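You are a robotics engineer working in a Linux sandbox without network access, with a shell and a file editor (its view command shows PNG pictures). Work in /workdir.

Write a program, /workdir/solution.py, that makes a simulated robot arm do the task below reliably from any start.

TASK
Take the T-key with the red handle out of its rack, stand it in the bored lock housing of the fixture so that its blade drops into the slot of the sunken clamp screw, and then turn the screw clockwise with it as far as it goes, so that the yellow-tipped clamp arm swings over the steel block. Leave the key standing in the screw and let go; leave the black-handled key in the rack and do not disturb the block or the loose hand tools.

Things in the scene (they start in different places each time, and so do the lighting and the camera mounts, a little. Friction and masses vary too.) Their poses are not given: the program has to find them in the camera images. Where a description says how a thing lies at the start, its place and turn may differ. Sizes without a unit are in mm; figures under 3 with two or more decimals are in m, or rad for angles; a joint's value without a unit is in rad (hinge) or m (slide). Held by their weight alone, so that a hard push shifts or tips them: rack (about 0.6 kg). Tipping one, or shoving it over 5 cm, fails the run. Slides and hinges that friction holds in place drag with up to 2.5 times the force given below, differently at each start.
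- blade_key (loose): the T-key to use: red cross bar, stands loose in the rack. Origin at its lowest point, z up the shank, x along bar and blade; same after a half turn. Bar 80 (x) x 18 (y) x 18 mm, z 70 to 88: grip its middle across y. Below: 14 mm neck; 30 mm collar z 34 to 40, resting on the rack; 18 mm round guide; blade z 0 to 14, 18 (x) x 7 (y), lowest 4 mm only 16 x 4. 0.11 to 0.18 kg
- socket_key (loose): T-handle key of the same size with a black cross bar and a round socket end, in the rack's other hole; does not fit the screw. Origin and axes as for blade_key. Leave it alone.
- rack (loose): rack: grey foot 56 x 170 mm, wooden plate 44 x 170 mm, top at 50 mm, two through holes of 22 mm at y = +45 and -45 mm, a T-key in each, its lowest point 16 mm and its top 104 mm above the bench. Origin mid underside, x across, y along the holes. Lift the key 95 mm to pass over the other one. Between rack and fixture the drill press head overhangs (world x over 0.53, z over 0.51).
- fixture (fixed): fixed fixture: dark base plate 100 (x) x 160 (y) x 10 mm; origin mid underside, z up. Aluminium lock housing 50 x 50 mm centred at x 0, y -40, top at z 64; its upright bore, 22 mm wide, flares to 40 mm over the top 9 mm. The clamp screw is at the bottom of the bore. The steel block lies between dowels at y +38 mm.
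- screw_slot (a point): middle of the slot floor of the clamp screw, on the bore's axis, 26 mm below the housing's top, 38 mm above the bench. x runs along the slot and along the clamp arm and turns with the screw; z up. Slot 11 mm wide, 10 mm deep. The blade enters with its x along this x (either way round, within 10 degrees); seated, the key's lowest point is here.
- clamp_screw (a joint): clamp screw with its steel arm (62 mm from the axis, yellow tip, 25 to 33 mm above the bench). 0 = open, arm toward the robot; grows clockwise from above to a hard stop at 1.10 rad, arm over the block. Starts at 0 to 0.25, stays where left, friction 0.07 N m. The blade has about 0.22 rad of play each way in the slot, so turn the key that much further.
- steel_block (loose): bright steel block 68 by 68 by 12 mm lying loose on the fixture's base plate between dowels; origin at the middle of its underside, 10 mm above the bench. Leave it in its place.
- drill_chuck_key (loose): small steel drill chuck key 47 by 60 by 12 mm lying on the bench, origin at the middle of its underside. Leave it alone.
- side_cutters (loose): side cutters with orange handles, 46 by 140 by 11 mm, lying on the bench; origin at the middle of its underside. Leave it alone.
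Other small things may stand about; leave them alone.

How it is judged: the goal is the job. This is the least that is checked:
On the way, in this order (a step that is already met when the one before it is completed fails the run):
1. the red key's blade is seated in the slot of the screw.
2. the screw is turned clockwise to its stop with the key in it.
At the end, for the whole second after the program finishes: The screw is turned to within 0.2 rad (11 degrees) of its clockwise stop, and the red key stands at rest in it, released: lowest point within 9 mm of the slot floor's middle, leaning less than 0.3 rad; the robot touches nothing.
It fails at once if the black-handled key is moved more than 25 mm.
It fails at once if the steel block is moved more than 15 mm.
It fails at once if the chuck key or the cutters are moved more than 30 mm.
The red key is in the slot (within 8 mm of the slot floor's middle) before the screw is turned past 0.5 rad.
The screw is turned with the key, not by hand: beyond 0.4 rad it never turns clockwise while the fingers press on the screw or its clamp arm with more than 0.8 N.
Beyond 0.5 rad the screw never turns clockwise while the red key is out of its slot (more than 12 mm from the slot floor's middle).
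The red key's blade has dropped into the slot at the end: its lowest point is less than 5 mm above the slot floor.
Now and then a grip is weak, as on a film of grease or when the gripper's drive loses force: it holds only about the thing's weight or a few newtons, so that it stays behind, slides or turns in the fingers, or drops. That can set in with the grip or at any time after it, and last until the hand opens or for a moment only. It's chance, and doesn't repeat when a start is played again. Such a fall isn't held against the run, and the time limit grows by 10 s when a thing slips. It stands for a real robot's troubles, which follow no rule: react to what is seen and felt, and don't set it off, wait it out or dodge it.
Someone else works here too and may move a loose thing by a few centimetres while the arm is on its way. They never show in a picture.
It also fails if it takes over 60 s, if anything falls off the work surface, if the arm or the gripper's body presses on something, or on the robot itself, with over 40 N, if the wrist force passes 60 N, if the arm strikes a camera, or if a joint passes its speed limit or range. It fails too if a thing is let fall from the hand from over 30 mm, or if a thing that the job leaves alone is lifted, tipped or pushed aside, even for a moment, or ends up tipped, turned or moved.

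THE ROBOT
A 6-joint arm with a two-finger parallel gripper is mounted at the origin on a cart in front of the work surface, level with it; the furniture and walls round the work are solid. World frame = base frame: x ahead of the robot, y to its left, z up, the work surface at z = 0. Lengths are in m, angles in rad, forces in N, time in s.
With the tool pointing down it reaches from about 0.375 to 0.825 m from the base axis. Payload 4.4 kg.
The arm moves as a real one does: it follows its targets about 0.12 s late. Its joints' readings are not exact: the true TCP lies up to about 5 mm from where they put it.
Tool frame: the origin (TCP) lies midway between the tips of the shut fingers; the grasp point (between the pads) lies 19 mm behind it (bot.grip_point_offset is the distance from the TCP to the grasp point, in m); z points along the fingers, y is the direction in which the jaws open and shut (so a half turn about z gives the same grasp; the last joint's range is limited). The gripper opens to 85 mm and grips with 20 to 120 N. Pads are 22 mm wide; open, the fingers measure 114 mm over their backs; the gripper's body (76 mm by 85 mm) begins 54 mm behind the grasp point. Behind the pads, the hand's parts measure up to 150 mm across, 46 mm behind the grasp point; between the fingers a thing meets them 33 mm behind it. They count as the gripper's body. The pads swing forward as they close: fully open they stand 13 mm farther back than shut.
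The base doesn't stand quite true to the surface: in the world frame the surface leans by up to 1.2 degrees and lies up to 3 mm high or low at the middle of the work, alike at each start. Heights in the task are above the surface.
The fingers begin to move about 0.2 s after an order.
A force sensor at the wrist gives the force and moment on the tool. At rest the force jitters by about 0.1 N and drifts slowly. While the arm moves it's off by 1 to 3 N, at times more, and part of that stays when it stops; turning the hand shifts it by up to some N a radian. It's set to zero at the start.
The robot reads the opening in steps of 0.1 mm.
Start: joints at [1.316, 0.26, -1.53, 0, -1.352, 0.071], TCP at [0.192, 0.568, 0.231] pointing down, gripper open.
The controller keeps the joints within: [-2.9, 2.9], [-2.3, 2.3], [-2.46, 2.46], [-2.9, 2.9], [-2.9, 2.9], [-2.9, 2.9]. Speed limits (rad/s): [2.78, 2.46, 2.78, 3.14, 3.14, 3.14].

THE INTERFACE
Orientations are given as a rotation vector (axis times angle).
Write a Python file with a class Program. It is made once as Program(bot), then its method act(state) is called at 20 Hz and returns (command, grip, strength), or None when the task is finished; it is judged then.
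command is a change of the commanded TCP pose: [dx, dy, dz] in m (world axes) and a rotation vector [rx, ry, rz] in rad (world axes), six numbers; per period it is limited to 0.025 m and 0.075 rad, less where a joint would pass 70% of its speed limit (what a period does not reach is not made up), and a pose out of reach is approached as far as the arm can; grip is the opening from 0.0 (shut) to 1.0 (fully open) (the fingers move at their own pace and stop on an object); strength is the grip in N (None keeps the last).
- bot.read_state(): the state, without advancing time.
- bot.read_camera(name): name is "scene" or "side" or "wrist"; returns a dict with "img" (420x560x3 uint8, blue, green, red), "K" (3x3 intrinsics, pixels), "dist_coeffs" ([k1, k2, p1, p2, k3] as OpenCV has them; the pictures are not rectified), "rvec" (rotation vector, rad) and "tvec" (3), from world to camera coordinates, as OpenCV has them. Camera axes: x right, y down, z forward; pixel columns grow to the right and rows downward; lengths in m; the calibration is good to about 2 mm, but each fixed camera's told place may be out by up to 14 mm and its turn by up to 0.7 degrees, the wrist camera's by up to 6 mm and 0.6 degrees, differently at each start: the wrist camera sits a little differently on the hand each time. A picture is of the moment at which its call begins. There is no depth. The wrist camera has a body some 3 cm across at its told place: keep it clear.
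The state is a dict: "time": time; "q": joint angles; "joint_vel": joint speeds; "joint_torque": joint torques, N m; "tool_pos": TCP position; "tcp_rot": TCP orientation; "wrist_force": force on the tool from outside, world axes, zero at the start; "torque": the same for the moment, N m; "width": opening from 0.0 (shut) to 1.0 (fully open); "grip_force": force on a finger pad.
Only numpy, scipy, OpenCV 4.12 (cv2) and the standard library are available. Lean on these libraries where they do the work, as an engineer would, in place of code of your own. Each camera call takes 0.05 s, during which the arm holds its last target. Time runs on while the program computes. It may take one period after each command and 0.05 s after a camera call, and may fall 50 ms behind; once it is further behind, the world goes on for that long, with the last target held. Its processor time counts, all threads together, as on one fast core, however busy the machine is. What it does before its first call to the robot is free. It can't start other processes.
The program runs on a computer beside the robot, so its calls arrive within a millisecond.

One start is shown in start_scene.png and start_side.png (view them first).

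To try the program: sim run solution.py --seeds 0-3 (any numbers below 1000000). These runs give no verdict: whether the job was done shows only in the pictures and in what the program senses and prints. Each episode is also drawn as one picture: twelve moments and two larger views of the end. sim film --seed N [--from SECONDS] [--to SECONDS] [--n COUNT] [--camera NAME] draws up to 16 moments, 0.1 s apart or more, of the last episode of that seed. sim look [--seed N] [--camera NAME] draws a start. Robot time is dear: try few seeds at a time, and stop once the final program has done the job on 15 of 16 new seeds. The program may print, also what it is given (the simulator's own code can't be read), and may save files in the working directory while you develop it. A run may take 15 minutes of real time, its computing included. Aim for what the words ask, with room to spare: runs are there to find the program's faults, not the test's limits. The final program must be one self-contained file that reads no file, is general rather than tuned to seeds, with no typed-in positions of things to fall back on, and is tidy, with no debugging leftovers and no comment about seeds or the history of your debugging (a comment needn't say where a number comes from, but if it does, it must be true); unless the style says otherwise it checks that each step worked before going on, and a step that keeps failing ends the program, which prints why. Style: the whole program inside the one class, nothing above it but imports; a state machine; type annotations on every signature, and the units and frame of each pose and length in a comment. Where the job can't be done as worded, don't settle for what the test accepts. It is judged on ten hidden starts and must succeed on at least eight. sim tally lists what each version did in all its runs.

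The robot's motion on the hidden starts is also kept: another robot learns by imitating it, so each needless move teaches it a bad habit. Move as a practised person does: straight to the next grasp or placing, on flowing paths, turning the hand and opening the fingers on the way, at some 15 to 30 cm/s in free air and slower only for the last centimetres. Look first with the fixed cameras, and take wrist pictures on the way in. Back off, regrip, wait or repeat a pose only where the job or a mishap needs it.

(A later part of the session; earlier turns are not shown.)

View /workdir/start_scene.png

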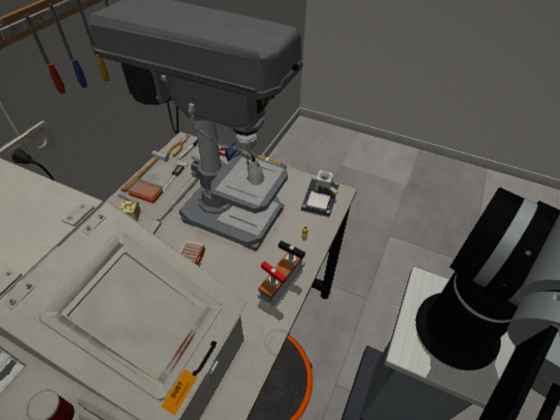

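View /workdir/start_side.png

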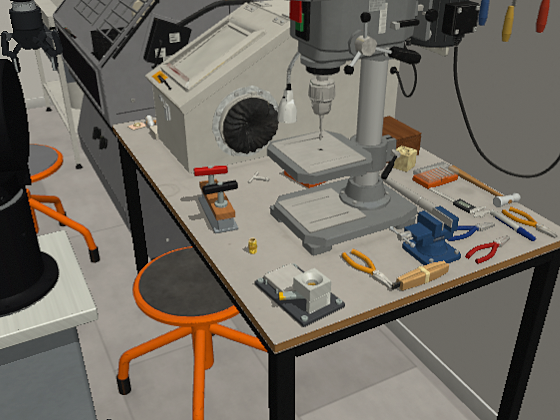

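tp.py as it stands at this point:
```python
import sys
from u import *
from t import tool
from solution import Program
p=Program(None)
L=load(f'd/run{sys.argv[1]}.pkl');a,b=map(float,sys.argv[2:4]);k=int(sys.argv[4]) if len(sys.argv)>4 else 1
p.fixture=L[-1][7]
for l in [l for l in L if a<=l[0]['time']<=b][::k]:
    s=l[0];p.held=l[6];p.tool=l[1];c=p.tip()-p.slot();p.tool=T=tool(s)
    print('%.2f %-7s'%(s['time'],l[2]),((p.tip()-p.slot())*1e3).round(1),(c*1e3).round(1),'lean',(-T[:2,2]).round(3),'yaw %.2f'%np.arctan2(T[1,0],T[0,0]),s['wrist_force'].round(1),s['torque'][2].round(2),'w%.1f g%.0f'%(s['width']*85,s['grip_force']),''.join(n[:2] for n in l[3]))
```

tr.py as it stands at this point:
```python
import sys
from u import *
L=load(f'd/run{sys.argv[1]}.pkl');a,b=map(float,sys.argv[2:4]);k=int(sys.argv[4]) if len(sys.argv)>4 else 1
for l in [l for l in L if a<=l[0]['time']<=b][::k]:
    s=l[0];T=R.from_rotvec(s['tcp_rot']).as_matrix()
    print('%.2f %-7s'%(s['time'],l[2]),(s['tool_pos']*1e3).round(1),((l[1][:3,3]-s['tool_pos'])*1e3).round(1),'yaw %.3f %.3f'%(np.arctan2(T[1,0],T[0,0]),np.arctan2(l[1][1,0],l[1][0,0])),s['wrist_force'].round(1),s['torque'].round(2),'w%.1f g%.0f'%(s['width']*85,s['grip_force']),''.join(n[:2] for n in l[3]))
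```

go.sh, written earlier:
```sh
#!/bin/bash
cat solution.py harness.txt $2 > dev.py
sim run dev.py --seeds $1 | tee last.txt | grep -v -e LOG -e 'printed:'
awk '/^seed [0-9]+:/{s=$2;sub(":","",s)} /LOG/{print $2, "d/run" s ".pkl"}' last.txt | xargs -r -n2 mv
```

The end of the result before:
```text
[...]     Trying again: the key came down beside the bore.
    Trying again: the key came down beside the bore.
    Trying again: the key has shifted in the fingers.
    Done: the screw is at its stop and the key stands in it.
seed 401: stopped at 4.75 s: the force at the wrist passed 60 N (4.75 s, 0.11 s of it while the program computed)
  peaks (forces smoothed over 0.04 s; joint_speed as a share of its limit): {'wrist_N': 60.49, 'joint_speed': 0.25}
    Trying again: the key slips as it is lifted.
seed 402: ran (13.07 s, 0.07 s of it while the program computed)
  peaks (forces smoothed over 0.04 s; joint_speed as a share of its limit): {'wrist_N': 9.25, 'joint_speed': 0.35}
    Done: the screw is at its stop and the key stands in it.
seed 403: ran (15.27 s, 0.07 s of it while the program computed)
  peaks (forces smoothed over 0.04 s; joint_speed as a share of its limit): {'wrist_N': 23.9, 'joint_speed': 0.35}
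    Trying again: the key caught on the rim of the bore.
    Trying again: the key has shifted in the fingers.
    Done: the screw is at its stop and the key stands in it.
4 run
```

```bash
cd /workdir && sim film --seed 401 --from 3.25 --to 4.75 --n 16 --camera wrist; sim film --seed 400 --from 3.4 --to 10 --n 16 --camera wrist; sim film --seed 403 --from 3.4 --to 9 --n 16 --camera wrist
```

```text
picture: /workdir/pics/part_4_401.png
picture: /workdir/pics/part_5_400.png
picture: /workdir/pics/part_6_403.png
```

View /workdir/pics/part_4_401.png

View /workdir/pics/part_5_400.png

```bash
cd /workdir && for s in 400-401 403-403; do ./go.sh $s | grep -v -e drawn -e reach -e leave -e inspect| cut -c1-220; done
```

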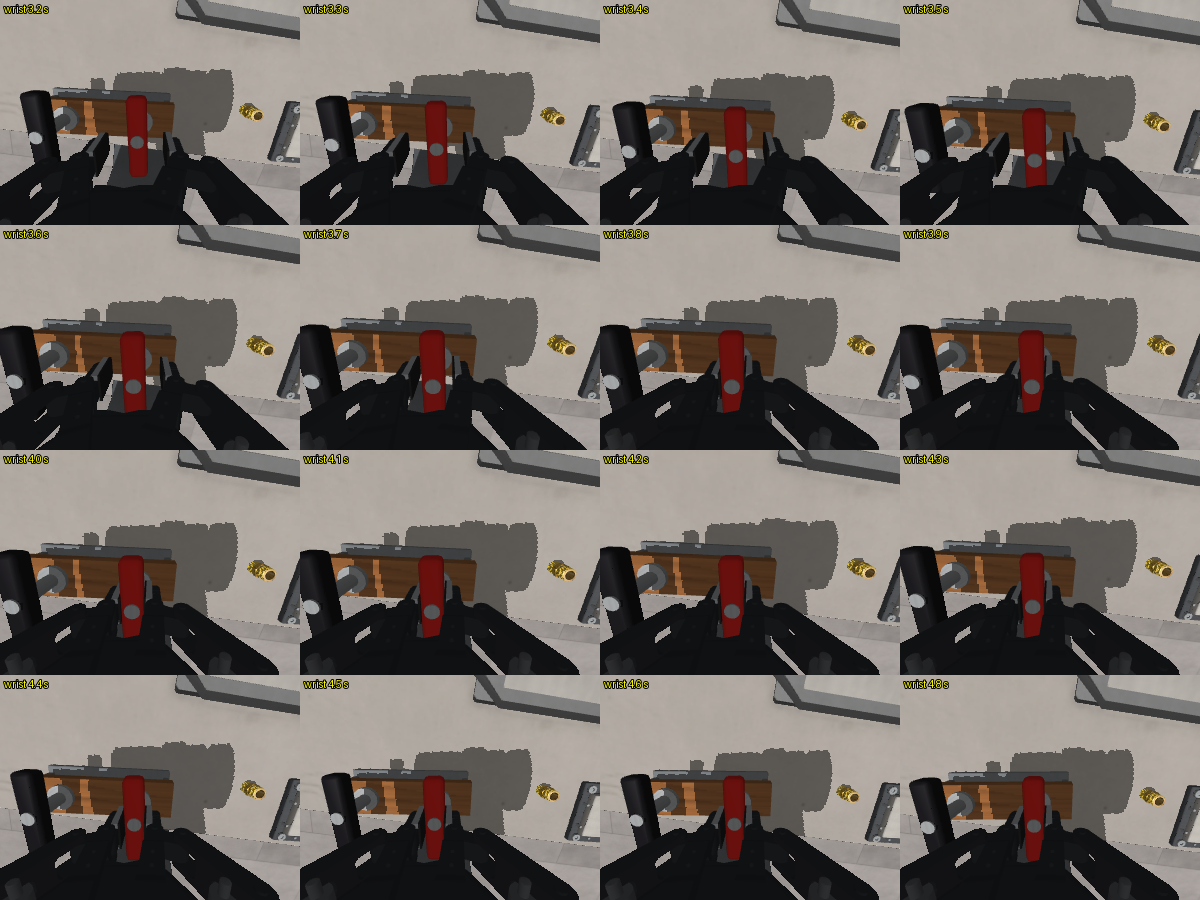

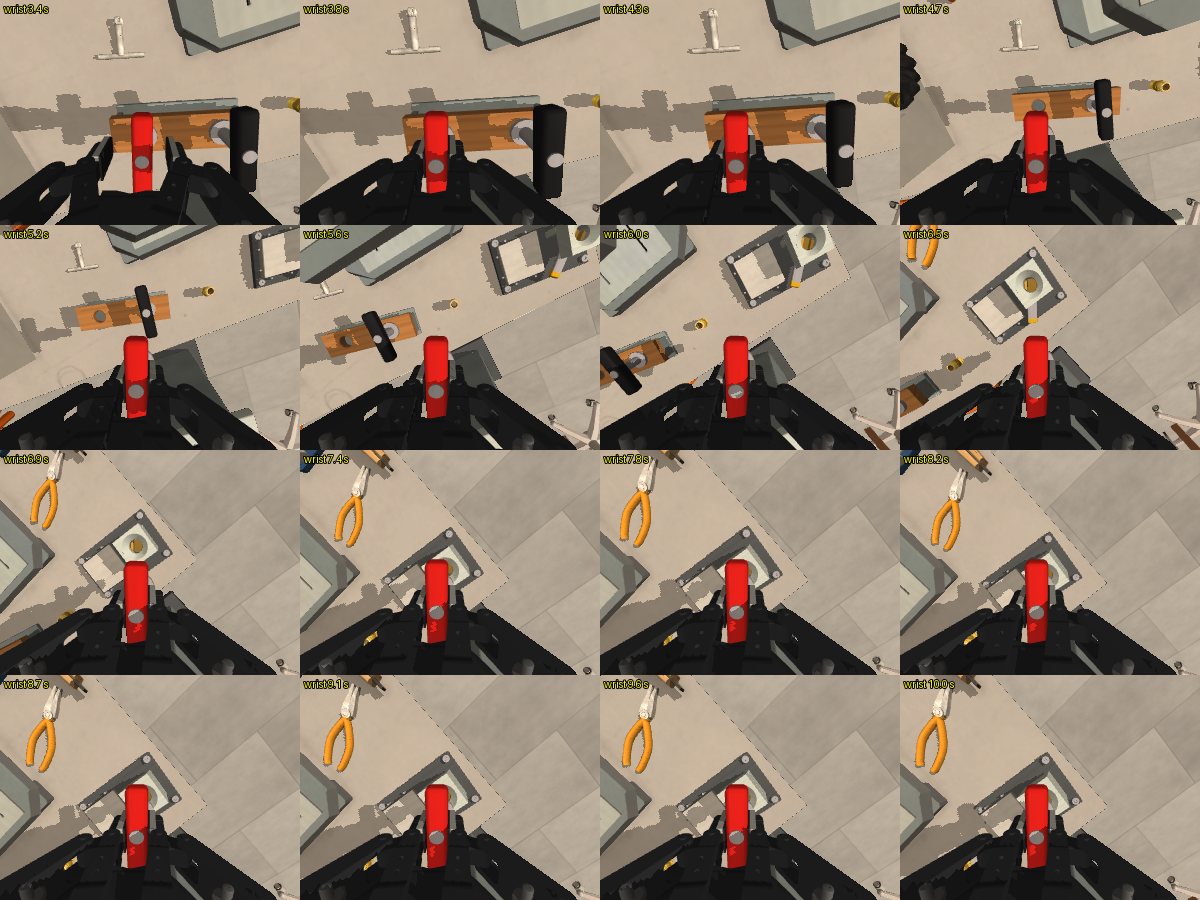

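```text
seed 400: ran (13.55 s, 0.1 s of it while the program computed)
  peaks (forces smoothed over 0.04 s; joint_speed as a share of its limit): {'wrist_N': 10.8, 'joint_speed': 0.35}
    3.30 grasp [0.5255 0.0853 0.0797] w52.0 
    3.75 carry [0.5214 0.0828 0.0624] w17.7 (array([ 0.5219,  0.083 ,  0.0905, -0.3023]), array([  0.2,   0. , -28.1]), array([ 1.4,  0. , -3.7]))
    7.20 insert [ 0.4746 -0.335   0.1391] w17.7 (array([ 0.4932, -0.34  ,  0.0417]), 6, array([2.5 , 2.49, 2.5 , 2.5 , 2.51]))
    8.45 turn [ 0.4934 -0.3383  0.0941] w17.7 (array([0. , 0.7, 1.6]), 1.15, array([-2.4,  1.3, -0.1]), -0.01, array([0., 0., 0.]))
    10.45 release [ 0.4935 -0.3385  0.0935] w17.4 (array([-0.4,  0.4,  0.9]), -0.13, array([ 8.4, -3.5, -1.7]), 0.48, array([0., 0., 0.]))
    Done: the screw is at its stop and the key stands in it.
    12.15 None [ 0.4957 -0.339   0.1347] w52.0 ([array([  0.2,  -1.3,   0.2, 121.1]), array([  0. ,  -1.4,   0.3, 121.1]), array([ -0.2,  -1.1,   0.1, 121.4])], 1.5681141165664152)
seed 401: ran (14.5 s, 0.1 s of it while the program computed)
  peaks (forces smoothed over 0.04 s; joint_speed as a share of its limit): {'wrist_N': 13.94, 'joint_speed': 0.35}
    3.35 grasp [0.4658 0.0307 0.0812] w52.0 
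    3.80 carry [0.4628 0.0289 0.0642] w17.6 (array([0.4632, 0.0291, 0.092 , 0.1581]), array([ -0. ,   0. , -27.8]), array([ 0.7,  0. , -3. ]))
    Trying again: the key slips as it is lifted.
    4.10 put_back [0.4628 0.0289 0.0642] w17.8 
    4.15 recover [0.4623 0.0288 0.0643] w17.8 
    5.30 grasp [0.4663 0.0294 0.0785] w52.0 
    5.75 carry [0.4604 0.0285 0.0623] w17.6 (array([0.4625, 0.0297, 0.0922, 0.1555]), array([  1.7,   0. , -29.9]), array([ 1.,  0., -3.]))
    8.35 insert [ 0.4506 -0.2946  0.1412] w17.6 (array([ 0.4697, -0.3038,  0.0416]), 5, array([2.44, 2.44, 2.44, 2.44]))
    9.60 turn [ 0.4688 -0.3013  0.0925] w17.6 (array([0.2, 0.7, 1.8]), 1.09, array([-2.1,  0.5, -0.3]), -0.01, array([0., 0., 0.]))
    11.45 release [ 0.4689 -0.3013  0.0918] w17.4 (array([-1.9,  0.1,  1.1]), -0.09, array([10.3, -5. ,  0. ]), 0.52, array([0., 0., 0.]))
    Done: the screw is at its stop and the key stands in it.
    13.10 None [ 0.4736 -0.3033  0.1352] w52.0 ([array([ -1.4,  -0.6,  -1. , 138.5]), array([ -1.4,  -0.5,  -1.3, 138.4]), array([ -1.4,  -0.5,  -1.3, 138.5])], 1.5669740748133036)
2 run
seed 403: ran (15.27 s, 0.07 s of it while the program computed)
  peaks (forces smoothed over 0.04 s; joint_speed as a share of its limit): {'wrist_N': 23.9, 'joint_speed': 0.35}
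    3.02 grasp [0.4504 0.1283 0.0753] w52.0 
    3.47 carry [0.4502 0.1266 0.0605] w17.7 (array([ 0.4509,  0.1269,  0.0887, -0.1507]), array([  0.3,   0. , -28.2]), array([ 1. ,  0. , -4.3]))
    7.17 insert [ 0.501  -0.2547  0.1368] w17.7 (array([ 0.5264, -0.2541,  0.0406]), 9, array([2.48, 2.49, 2.49, 2.5 , 2.5 , 2.5 , 2.51]))
    Trying again: the key caught on the rim of the bore.
    8.02 nudge [ 0.5232 -0.2525  0.1093] w17.7 (array([ 1.7,  0.6, 18.2]), 1.15, array([-6.7,  1.7, 28.8]), 0.03, array([-1. ,  0.2,  0. ]))
    8.37 insert [ 0.52   -0.2509  0.114 ] w17.7 (array([ 0.5264, -0.2541,  0.0406]), 9, array([2.48, 2.49, 2.49, 2.5 , 2.5 , 2.5 , 2.51]))
    Trying again: the key has shifted in the fingers.
    9.37 settle [ 0.5261 -0.2526  0.0948] w17.7 (array([-0.2,  0.7,  3.2]), 1.15, array([ 0.5, -0.9, -0.1]), -0.0, array([0., 0., 0.]))
    9.92 regrip [ 0.5266 -0.2531  0.094 ] w22.0 (array([-0.3,  0.1,  2.4]), 1.15, array([ 0.3, -1.2,  2. ]), -0.01, array([0., 0., 0.]))
    10.27 turn [ 0.5281 -0.2534  0.0945] w17.4 (array([ 1.2, -0.3,  2.9]), 1.15, array([ 1.9,  1.7, 31.2]), 0.0, array([0., 0., 0.]))
    12.02 release [ 0.5274 -0.2542  0.0948] w17.4 (array([ 0.4, -1.2,  3.2]), -0.04, array([-6.3, -2.2, 11. ]), 0.35, array([0., 0., 0.]))
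    Done: the screw is at its stop and the key stands in it.
    13.87 None [ 0.5293 -0.2523  0.1322] w52.0 ([array([  10.6,    4. ,   -3.2, -130.8]), array([  10.6,    4. ,   -3.2, -130.9]), array([  10.7,    4. ,   -3. , -130.5])], 1.563715998167138)
1 run
```

```bash
cd /workdir && python3 tp.py 403 7.5 8.2;python3 tp.py 403 8.9 12.1 2; python3 fx.py 403; python3 tr.py 401 3.7 5.9
```

```text
7.52 insert  [ 3.2  1.2 38.1] [-0.3  0.8 30. ] lean [-0.225  0.018] yaw -0.40 [ 0.9 -0.1 -1.4] 0.0 w17.7 g23 
7.57 insert  [ 2.2  1.3 34.3] [-0.3  0.8 28. ] lean [-0.209  0.017] yaw -0.40 [ 0.2  0.1 -2.3] -0.0 w17.7 g23 
7.62 insert  [ 1.   1.5 30.8] [-0.3  0.7 26. ] lean [-0.193  0.016] yaw -0.39 [ 0.   0.2 -1.8] -0.01 w17.7 g23 
7.67 insert  [-0.   1.7 27.9] [-0.   0.7 24. ] lean [-0.178  0.015] yaw -0.39 [-0.4 -0.2 -1.9] 0.01 w17.7 g23 
7.72 insert  [-0.6  1.7 25.8] [ 0.2  0.7 22. ] lean [-0.165  0.015] yaw -0.39 [-0.4 -0.5 -1.2] 0.0 w17.7 g23 
7.77 insert  [-0.7  1.6 24.4] [ 0.4  0.6 20. ] lean [-0.152  0.015] yaw -0.39 [ 0.4 -0.3 -1.5] -0.0 w17.7 g23 
7.82 insert  [-0.3  1.4 23.4] [ 0.5  0.6 18. ] lean [-0.141  0.016] yaw -0.39 [ 0.2 -0.2 -1.6] -0.0 w17.7 g23 
7.87 insert  [ 0.4  1.1 22.6] [ 0.6  0.6 16. ] lean [-0.129  0.017] yaw -0.39 [ 0.  -0.1 -1.2] -0.0 w17.7 g23 
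7.92 insert  [ 1.1  0.9 21.5] [ 0.6  0.5 14. ] lean [-0.117  0.018] yaw -0.39 [ 0.3  0.2 -1.5] 0.01 w17.7 g23 
7.97 insert  [ 1.6  0.7 20. ] [ 0.6  0.5 12. ] lean [-0.105  0.018] yaw -0.39 [ 0.3 -0.3 -1. ] 0.01 w17.7 g23 
8.02 insert  [ 1.7  0.6 18.2] [-0.6  0.9 19.2] lean [-0.092  0.018] yaw -0.39 [-6.9  2.4 26.9] 0.03 w17.7 g26 
8.07 nudge   [ 1.8  0.4 16.1] [-0.6  0.9 19.2] lean [-0.079  0.018] yaw -0.39 [-3.7 -0.4 -1.4] -0.01 w17.7 g23 wr
8.17 nudge   [ 2.   0.7 12.5] [-0.6  0.9 19.2] lean [-0.08   0.017] yaw -0.38 [-1.  -0.8 -2.3] -0.02 w17.7 g23 
8.92 insert  [-1.1  0.3  9.1] [-0.4  0.6  8.2] lean [-0.055  0.015] yaw -0.39 [-0.1 -0.1 -1.8] 0.0 w17.7 g23 
9.02 insert  [-1.   0.9  7.8] [-0.5  0.5  6.2] lean [-0.042  0.016] yaw -0.39 [ 0.2 -0.4 -2. ] -0.0 w17.7 g23 
9.12 insert  [-0.4  0.9  7.5] [-0.6  0.4  4.2] lean [-0.031  0.017] yaw -0.39 [ 0.3 -0.5 -1.5] 0.01 w17.7 g23 
9.22 insert  [0.2 0.6 6.7] [-0.8  0.3  2.5] lean [-0.02   0.018] yaw -0.39 [ 0.8 -0.1 -1.6] -0.0 w17.7 g23 
9.32 insert  [0.2 0.5 4.8] [-0.9  0.3  1.6] lean [-0.008  0.018] yaw -0.39 [ 0.3 -0.5 -1.8] -0.01 w17.7 g23 
9.47 settle  [-0.8  0.8  0.8] [-1.2  0.4  1.4] lean [0.006 0.017] yaw -0.39 [ 0.5 -0.4 -1.9] -0.02 w17.7 g23 
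9.57 settle  [-1.3  1.   0.1] [-1.2  0.4  1.4] lean [0.008 0.016] yaw -0.39 [ 0.3 -0.4 -1.5] 0.01 w17.7 g23 
9.67 settle  [-1.4  0.9  0.1] [-0.6  0.2  1.1] lean [0.008 0.016] yaw -0.39 [ 0.2 -0.4 -0.2] -0.01 w21.7 g0 
9.77 settle  [-1.8  1.   0.1] [-0.1  0.1  0.9] lean [0.009 0.016] yaw -0.39 [ 0.2 -0.2 -0.1] 0.0 w22.0 g0 
9.87 settle  [-1.5  0.5  1.4] [-0.   0.   0.8] lean [0.01  0.017] yaw -0.39 [ 0.  -0.7 -0.4] -0.01 w22.0 g0 
10.02 regrip  [ 1.6 -0.2  4. ] [0.  0.  0.8] lean [0.006 0.019] yaw -0.39 [ 0.2 -0.2  0.2] -0.0 w22.0 g0 
10.12 regrip  [ 1.7 -0.2  3.9] [0.  0.  0.8] lean [0.007 0.019] yaw -0.39 [ 0.4 -0.2  0.1] 0.01 w22.0 g0 
10.22 regrip  [ 1.2 -0.1  3.1] [0.  0.  0.8] lean [0.008 0.019] yaw -0.39 [ 1.3 -0.  14.1] 0.0 w17.4 g41 
10.32 turn    [ 1.4 -0.4  3. ] [ 1.2 -0.3  2.9] lean [0.008 0.019] yaw -0.39 [ 0.1  2.7 20.2] -0.0 w17.4 g41 
10.42 turn    [ 1.5 -0.4  3.1] [ 1.2 -0.3  2.9] lean [0.008 0.019] yaw -0.40 [-0.6  1.2 15.4] 0.01 w17.4 g41 
10.52 turn    [ 1.5 -0.4  3.1] [ 1.2 -0.3  2.9] lean [0.008 0.019] yaw -0.45 [ 0.2 -0.1 15.5] 0.02 w17.4 g41 
10.62 turn    [ 1.5 -0.4  3.1] [ 1.2 -0.3  2.9] lean [0.008 0.019] yaw -0.54 [ 0.2  0.1 14.7] 0.02 w17.4 g41 
10.72 turn    [ 1.3 -0.9  3.1] [ 1.2 -0.3  2.9] lean [0.009 0.02 ] yaw -0.65 [-2.1 -1.7 11.1] 0.03 w17.4 g40 
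10.82 turn    [ 1.3 -1.   3.1] [ 1.2 -0.3  2.9] lean [0.009 0.021] yaw -0.76 [-1.9 -2.6 10.1] 0.13 w17.4 g40 
10.92 turn    [ 1.2 -1.1  3.1] [ 1.2 -0.3  2.9] lean [0.009 0.021] yaw -0.87 [-3.  -3.8  9.8] 0.12 w17.4 g40 
11.02 turn    [ 1.2 -1.2  3.1] [ 1.2 -0.3  2.9] lean [0.009 0.021] yaw -0.98 [-3.5 -2.7  9.7] 0.13 w17.4 g40 
11.12 turn    [ 1.2 -1.3  3.2] [ 1.2 -0.3  2.9] lean [0.009 0.021] yaw -1.09 [-4.8 -4.5  8.8] 0.13 w17.4 g40 
11.22 turn    [ 0.9 -1.2  3.2] [ 1.2 -0.3  2.9] lean [0.01  0.021] yaw -1.20 [-4.3 -4.8  8.4] 0.14 w17.4 g40 
11.32 turn    [ 0.8 -1.2  3.2] [ 1.2 -0.3  2.9] lean [0.01  0.021] yaw -1.30 [-4.5 -3.6  8.7] 0.13 w17.4 g40 
11.42 turn    [ 0.8 -1.3  3.2] [ 1.2 -0.3  2.9] lean [0.01  0.021] yaw -1.39 [-5.9 -4.1  9.1] 0.11 w17.4 g40 
11.52 turn    [ 0.7 -1.3  3.2] [ 1.2 -0.3  2.9] lean [0.01  0.021] yaw -1.47 [-5.9 -5.2  9.3] 0.12 w17.4 g40 
11.62 turn    [ 0.7 -1.3  3.2] [ 1.2 -0.3  2.9] lean [0.01  0.021] yaw -1.53 [-6.9 -3.9  9.9] 0.09 w17.4 g41 
11.72 turn    [ 0.7 -1.3  3.2] [ 1.2 -0.3  2.9] lean [0.01  0.021] yaw -1.58 [-7.5 -4.2  9.3] 0.1 w17.4 g41 
11.82 turn    [ 0.4 -1.2  3.2] [ 1.2 -0.3  2.9] lean [0.011 0.021] yaw -1.62 [-5.5 -3.1  8.5] 0.1 w17.4 g40 
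11.92 turn    [ 0.4 -1.2  3.2] [ 1.2 -0.3  2.9] lean [0.011 0.021] yaw -1.66 [-6.4 -2.3  8.9] 0.21 w17.4 g40 
12.02 turn    [ 0.4 -1.2  3.2] [ 1.2 -0.3  2.9] lean [0.011 0.021] yaw -1.70 [-6.5 -1.5  9.1] 0.35 w17.4 g41 
seed 403 survey [ 529.7 -258.4   45.4] yaw 0.250 scene 0.251
  5.47 away 0.189 [ 527.3 -256.2   40. ] yaw 0.256 share 0.74 score 0.71 [-0.04 -0.26 -0.01] 0.27 *
  5.67 away 0.150 [ 526.9 -255.1   40.3] yaw 0.256 share 0.78 score 0.73 [-0.02 -0.26 -0.01] 0.26 *
  5.87 away 0.122 [ 526.6 -254.4   40.7] yaw 0.256 share 0.85 score 0.80 [-0.02 -0.26 -0.02] 0.26 *
  6.07 away 0.112 [ 526.4 -253.8   40.8] yaw 0.257 share 0.90 score 0.83 [-0.02 -0.25 -0.01] 0.25 *
  6.27 away 0.101 [ 526.2 -253.5   40.8] yaw 0.256 share 0.96 score 0.82 [ 0.15 -0.12 -0.04] 0.20 *
  6.47 away 0.075 [ 526.3 -253.5   40.4] yaw 0.255 share 0.94 score 0.80 [ 0.17  0.06 -0.  ] 0.18 *
  6.67 away 0.055 [ 526.3 -254.    40.7] yaw 0.257 share 0.88 score 0.73 [0.1  0.04 0.01] 0.11 *
  6.87 away 0.037 [ 526.6 -254.1   40.3] yaw 0.256 share 0.81 score 0.67 [ 0.09  0.04 -0.06] 0.11 *
  7.07 away 0.020 [ 526.4 -254.4   40.7] yaw 0.259 share 0.66 score 0.56 [ 0.09  0.02 -0.01] 0.09 *
403 final [ 526.4 -254.1   40.6] 9 [2.48 2.49 2.49 2.5  2.5  2.5  2.51] cpu 0.016
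3.70 grasp   [462.6  28.9  64.2] [ 0.2 -0.3 -0.2] yaw 0.158 0.158 [ 0.6 -0.2 -0.5] [ 0.03 -0.    0.02] w31.4 g0 
3.75 grasp   [462.7  28.9  64.2] [ 0.1 -0.3 -0.2] yaw 0.158 0.158 [ 0.8 -0.3 -0.3] [ 0.   -0.02 -0.01] w23.9 g0 
3.80 grasp   [462.8  28.9  64.2] [ 0.  -0.3 -0.2] yaw 0.158 0.158 [0.5 0.9 1.3] [0.17 0.01 0.01] w17.6 g25 wr
3.90 carry   [462.8  28.9  64.2] [ 0.6 -0.3  1.5] yaw 0.158 0.158 [0.2 0.1 1.4] [0.1  0.06 0.01] w17.6 g25 
3.95 carry   [462.9  28.9  64.2] [ 1.1 -0.2  3.1] yaw 0.158 0.158 [0.2 0.  1.5] [0.11 0.07 0.  ] w17.6 g25 
4.00 carry   [462.8  28.9  64.2] [ 2.3 -0.1  6.4] yaw 0.158 0.158 [ 0.6 -0.1  0.5] [ 0.02 -0.01  0.01] w17.6 g25 wr
4.10 carry   [462.8  28.9  64.2] [ 2.3 -0.1  6.4] yaw 0.158 0.158 [ 0.7 -0.2 -0.9] [0.   0.   0.01] w17.8 g8 
4.15 put_back [462.3  28.8  64.3] [ 2.1 -0.   4.2] yaw 0.159 0.158 [ 1.4 -0.4 -0.2] [ 0.01 -0.11  0.01] w17.8 g8 
4.20 recover [460.7  28.5  64.8] [3.7 0.2 3.7] yaw 0.159 0.158 [-0.3 -0.6 -0.9] [-0.   -0.01  0.01] w17.8 g8 
4.25 recover [460.8  28.6  65.5] [3.5 0.2 2.9] yaw 0.159 0.158 [ 0.3 -0.2 -0.5] [ 0.01 -0.02  0.02] w17.8 g8 
4.30 recover [461.5  28.7  66.2] [2.9 0.1 2.2] yaw 0.159 0.158 [ 0.3  0.2 -0.7] [0.01 0.02 0.01] w17.8 g8 
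4.35 recover [462.1  28.7  66.8] [2.3 0.  1.6] yaw 0.159 0.158 [ 0.2 -0.3 -1.2] [ 0.02  0.01 -0.01] w17.8 g7 
4.40 recover [462.7  28.9  67.4] [ 1.7 -0.1  1.1] yaw 0.159 0.158 [ 0.4 -0.  -1. ] [0.01 0.01 0.01] w17.8 g7 
4.45 recover [463.4  29.   67.9] [ 0.9 -0.2  2.9] yaw 0.159 0.158 [ 0.5 -0.3 -0.1] [ 0.01 -0.    0.01] w23.7 g0 
4.50 recover [463.9  29.1  68.2] [ 0.1 -0.2  7. ] yaw 0.159 0.158 [0.1 0.  0.2] [ 0.01  0.   -0.01] w31.0 g0 
4.55 recover [463.9  29.1  68.7] [-0.1 -0.1 11.8] yaw 0.159 0.158 [ 0.3  0.4 -0.3] [ 0.03 -0.04 -0.01] w38.5 g0 
4.60 recover [462.9  28.9  70. ] [ 0.7  0.1 15.1] yaw 0.159 0.158 [ 0.1 -0.4 -0.8] [ 0.01 -0.01  0.01] w45.9 g0 
4.65 recover [461.8  28.7  72.7] [ 1.6  0.4 16.1] yaw 0.158 0.158 [-0.4 -0.1 -0.7] [ 0.01 -0.01 -0.01] w51.6 g0 
4.70 recover [461.5  28.6  77. ] [ 1.8  0.5 14.4] yaw 0.158 0.158 [-0.9 -0.6 -0.8] [0.02 0.01 0.  ] w52.0 g0 
4.75 recover [462.2  28.6  82.5] [ 1.   0.4 10.2] yaw 0.158 0.158 [0.4 0.1 0.1] [ 0.01  0.   -0.01] w52.0 g0 
4.80 recover [463.6  28.9  88.2] [-0.4  0.3  5.8] yaw 0.158 0.158 [ 0.6 -0.8  0. ] [ 0.02 -0.02  0.  ] w52.0 g0 wr
4.90 reach   [466.5  29.3  96.7] [-3.3 -0.2 -4.4] yaw 0.158 0.158 [0.9 0.  1. ] [ 0.03 -0.01  0.01] w52.0 g0 
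4.95 reach   [466.8  29.4  98.4] [-3.8 -0.2 -9.9] yaw 0.158 0.158 [ 0.5 -0.4  0.7] [ 0.02 -0.   -0.  ] w52.0 g0 
5.00 reach   [466.6  29.3  98.5] [ -3.9  -0.1 -18. ] yaw 0.158 0.157 [ 0.1 -0.6 -0.2] [0.02 0.01 0.01] w52.0 g0 wr
5.10 reach   [465.7  29.2  96.7] [ -3.1   0.  -20.2] yaw 0.158 0.157 [-0.5 -0.5  0.9] [-0.    0.04  0.01] w52.0 g0 
5.15 reach   [467.   29.4  94.5] [ -4.6  -0.2 -22. ] yaw 0.158 0.157 [-0.3 -0.7  0.3] [0.01 0.05 0.01] w52.0 g0 
5.20 reach   [469.2  29.8  90.5] [ -7.   -0.6 -25.2] yaw 0.158 0.156 [0.4 0.4 0. ] [ 0.03 -0.06  0.  ] w52.0 g0 wr
5.30 reach   [466.3  29.4  78.5] [ -4.1  -0.2 -14.5] yaw 0.157 0.156 [ 0.  -0.3 -0.3] [0.   0.02 0.01] w52.0 g0 
5.35 grasp   [463.9  29.   72.5] [-1.7  0.2 -8.4] yaw 0.156 0.155 [-0.5 -0.2 -0.5] [0.01 0.01 0.  ] w52.0 g0 
5.40 grasp   [462.3  28.8  67.1] [-0.1  0.4 -2.9] yaw 0.155 0.155 [ 0.6 -0.5 -1.5] [ 0.02 -0.01  0.01] w52.0 g0 
5.45 grasp   [460.3  28.5  63.1] [1.9 0.7 1.1] yaw 0.155 0.155 [ 0.5 -0.3 -1.9] [0.01 0.01 0.02] w52.0 g0 
5.50 grasp   [459.1  28.3  61.1] [3.1 0.9 3.1] yaw 0.155 0.155 [-0.2 -0.2 -1.2] [0.01 0.02 0.01] w52.0 g0 
5.55 grasp   [459.2  28.3  60.9] [3.  0.9 3.3] yaw 0.155 0.155 [ 0.7  0.  -0. ] [ 0.03 -0.05 -0.  ] w46.2 g0 
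5.60 grasp   [459.4  28.3  60.9] [2.8 0.9 3.3] yaw 0.154 0.155 [ 0.1 -0.2 -0.3] [ 0.03 -0.02  0.  ] w38.9 g0 
5.65 grasp   [459.6  28.4  61.1] [2.6 0.8 3.1] yaw 0.154 0.155 [ 0.3 -0.1 -0.1] [ 0.02 -0.01 -0.  ] w31.4 g0 
5.70 grasp   [460.   28.4  61.6] [2.2 0.8 2.6] yaw 0.154 0.155 [ 0.3 -0.1 -0.3] [0.02 0.   0.02] w23.9 g0 
5.75 grasp   [460.4  28.5  62.3] [1.8 0.7 1.9] yaw 0.154 0.155 [ 0.3 -0.2 -1.9] [ 0.03 -0.02  0.01] w17.6 g24 wr
5.85 carry   [461.3  28.7  63.7] [1.2 0.6 2.2] yaw 0.154 0.155 [ 0.3 -0.3 -1.4] [ 0.02 -0.   -0.  ] w17.6 g24 
5.90 carry   [461.6  28.7  64.2] [1.2 0.5 3.4] yaw 0.154 0.155 [ 0.   0.1 -1.4] [0.01 0.01 0.  ] w17.6 g24
```

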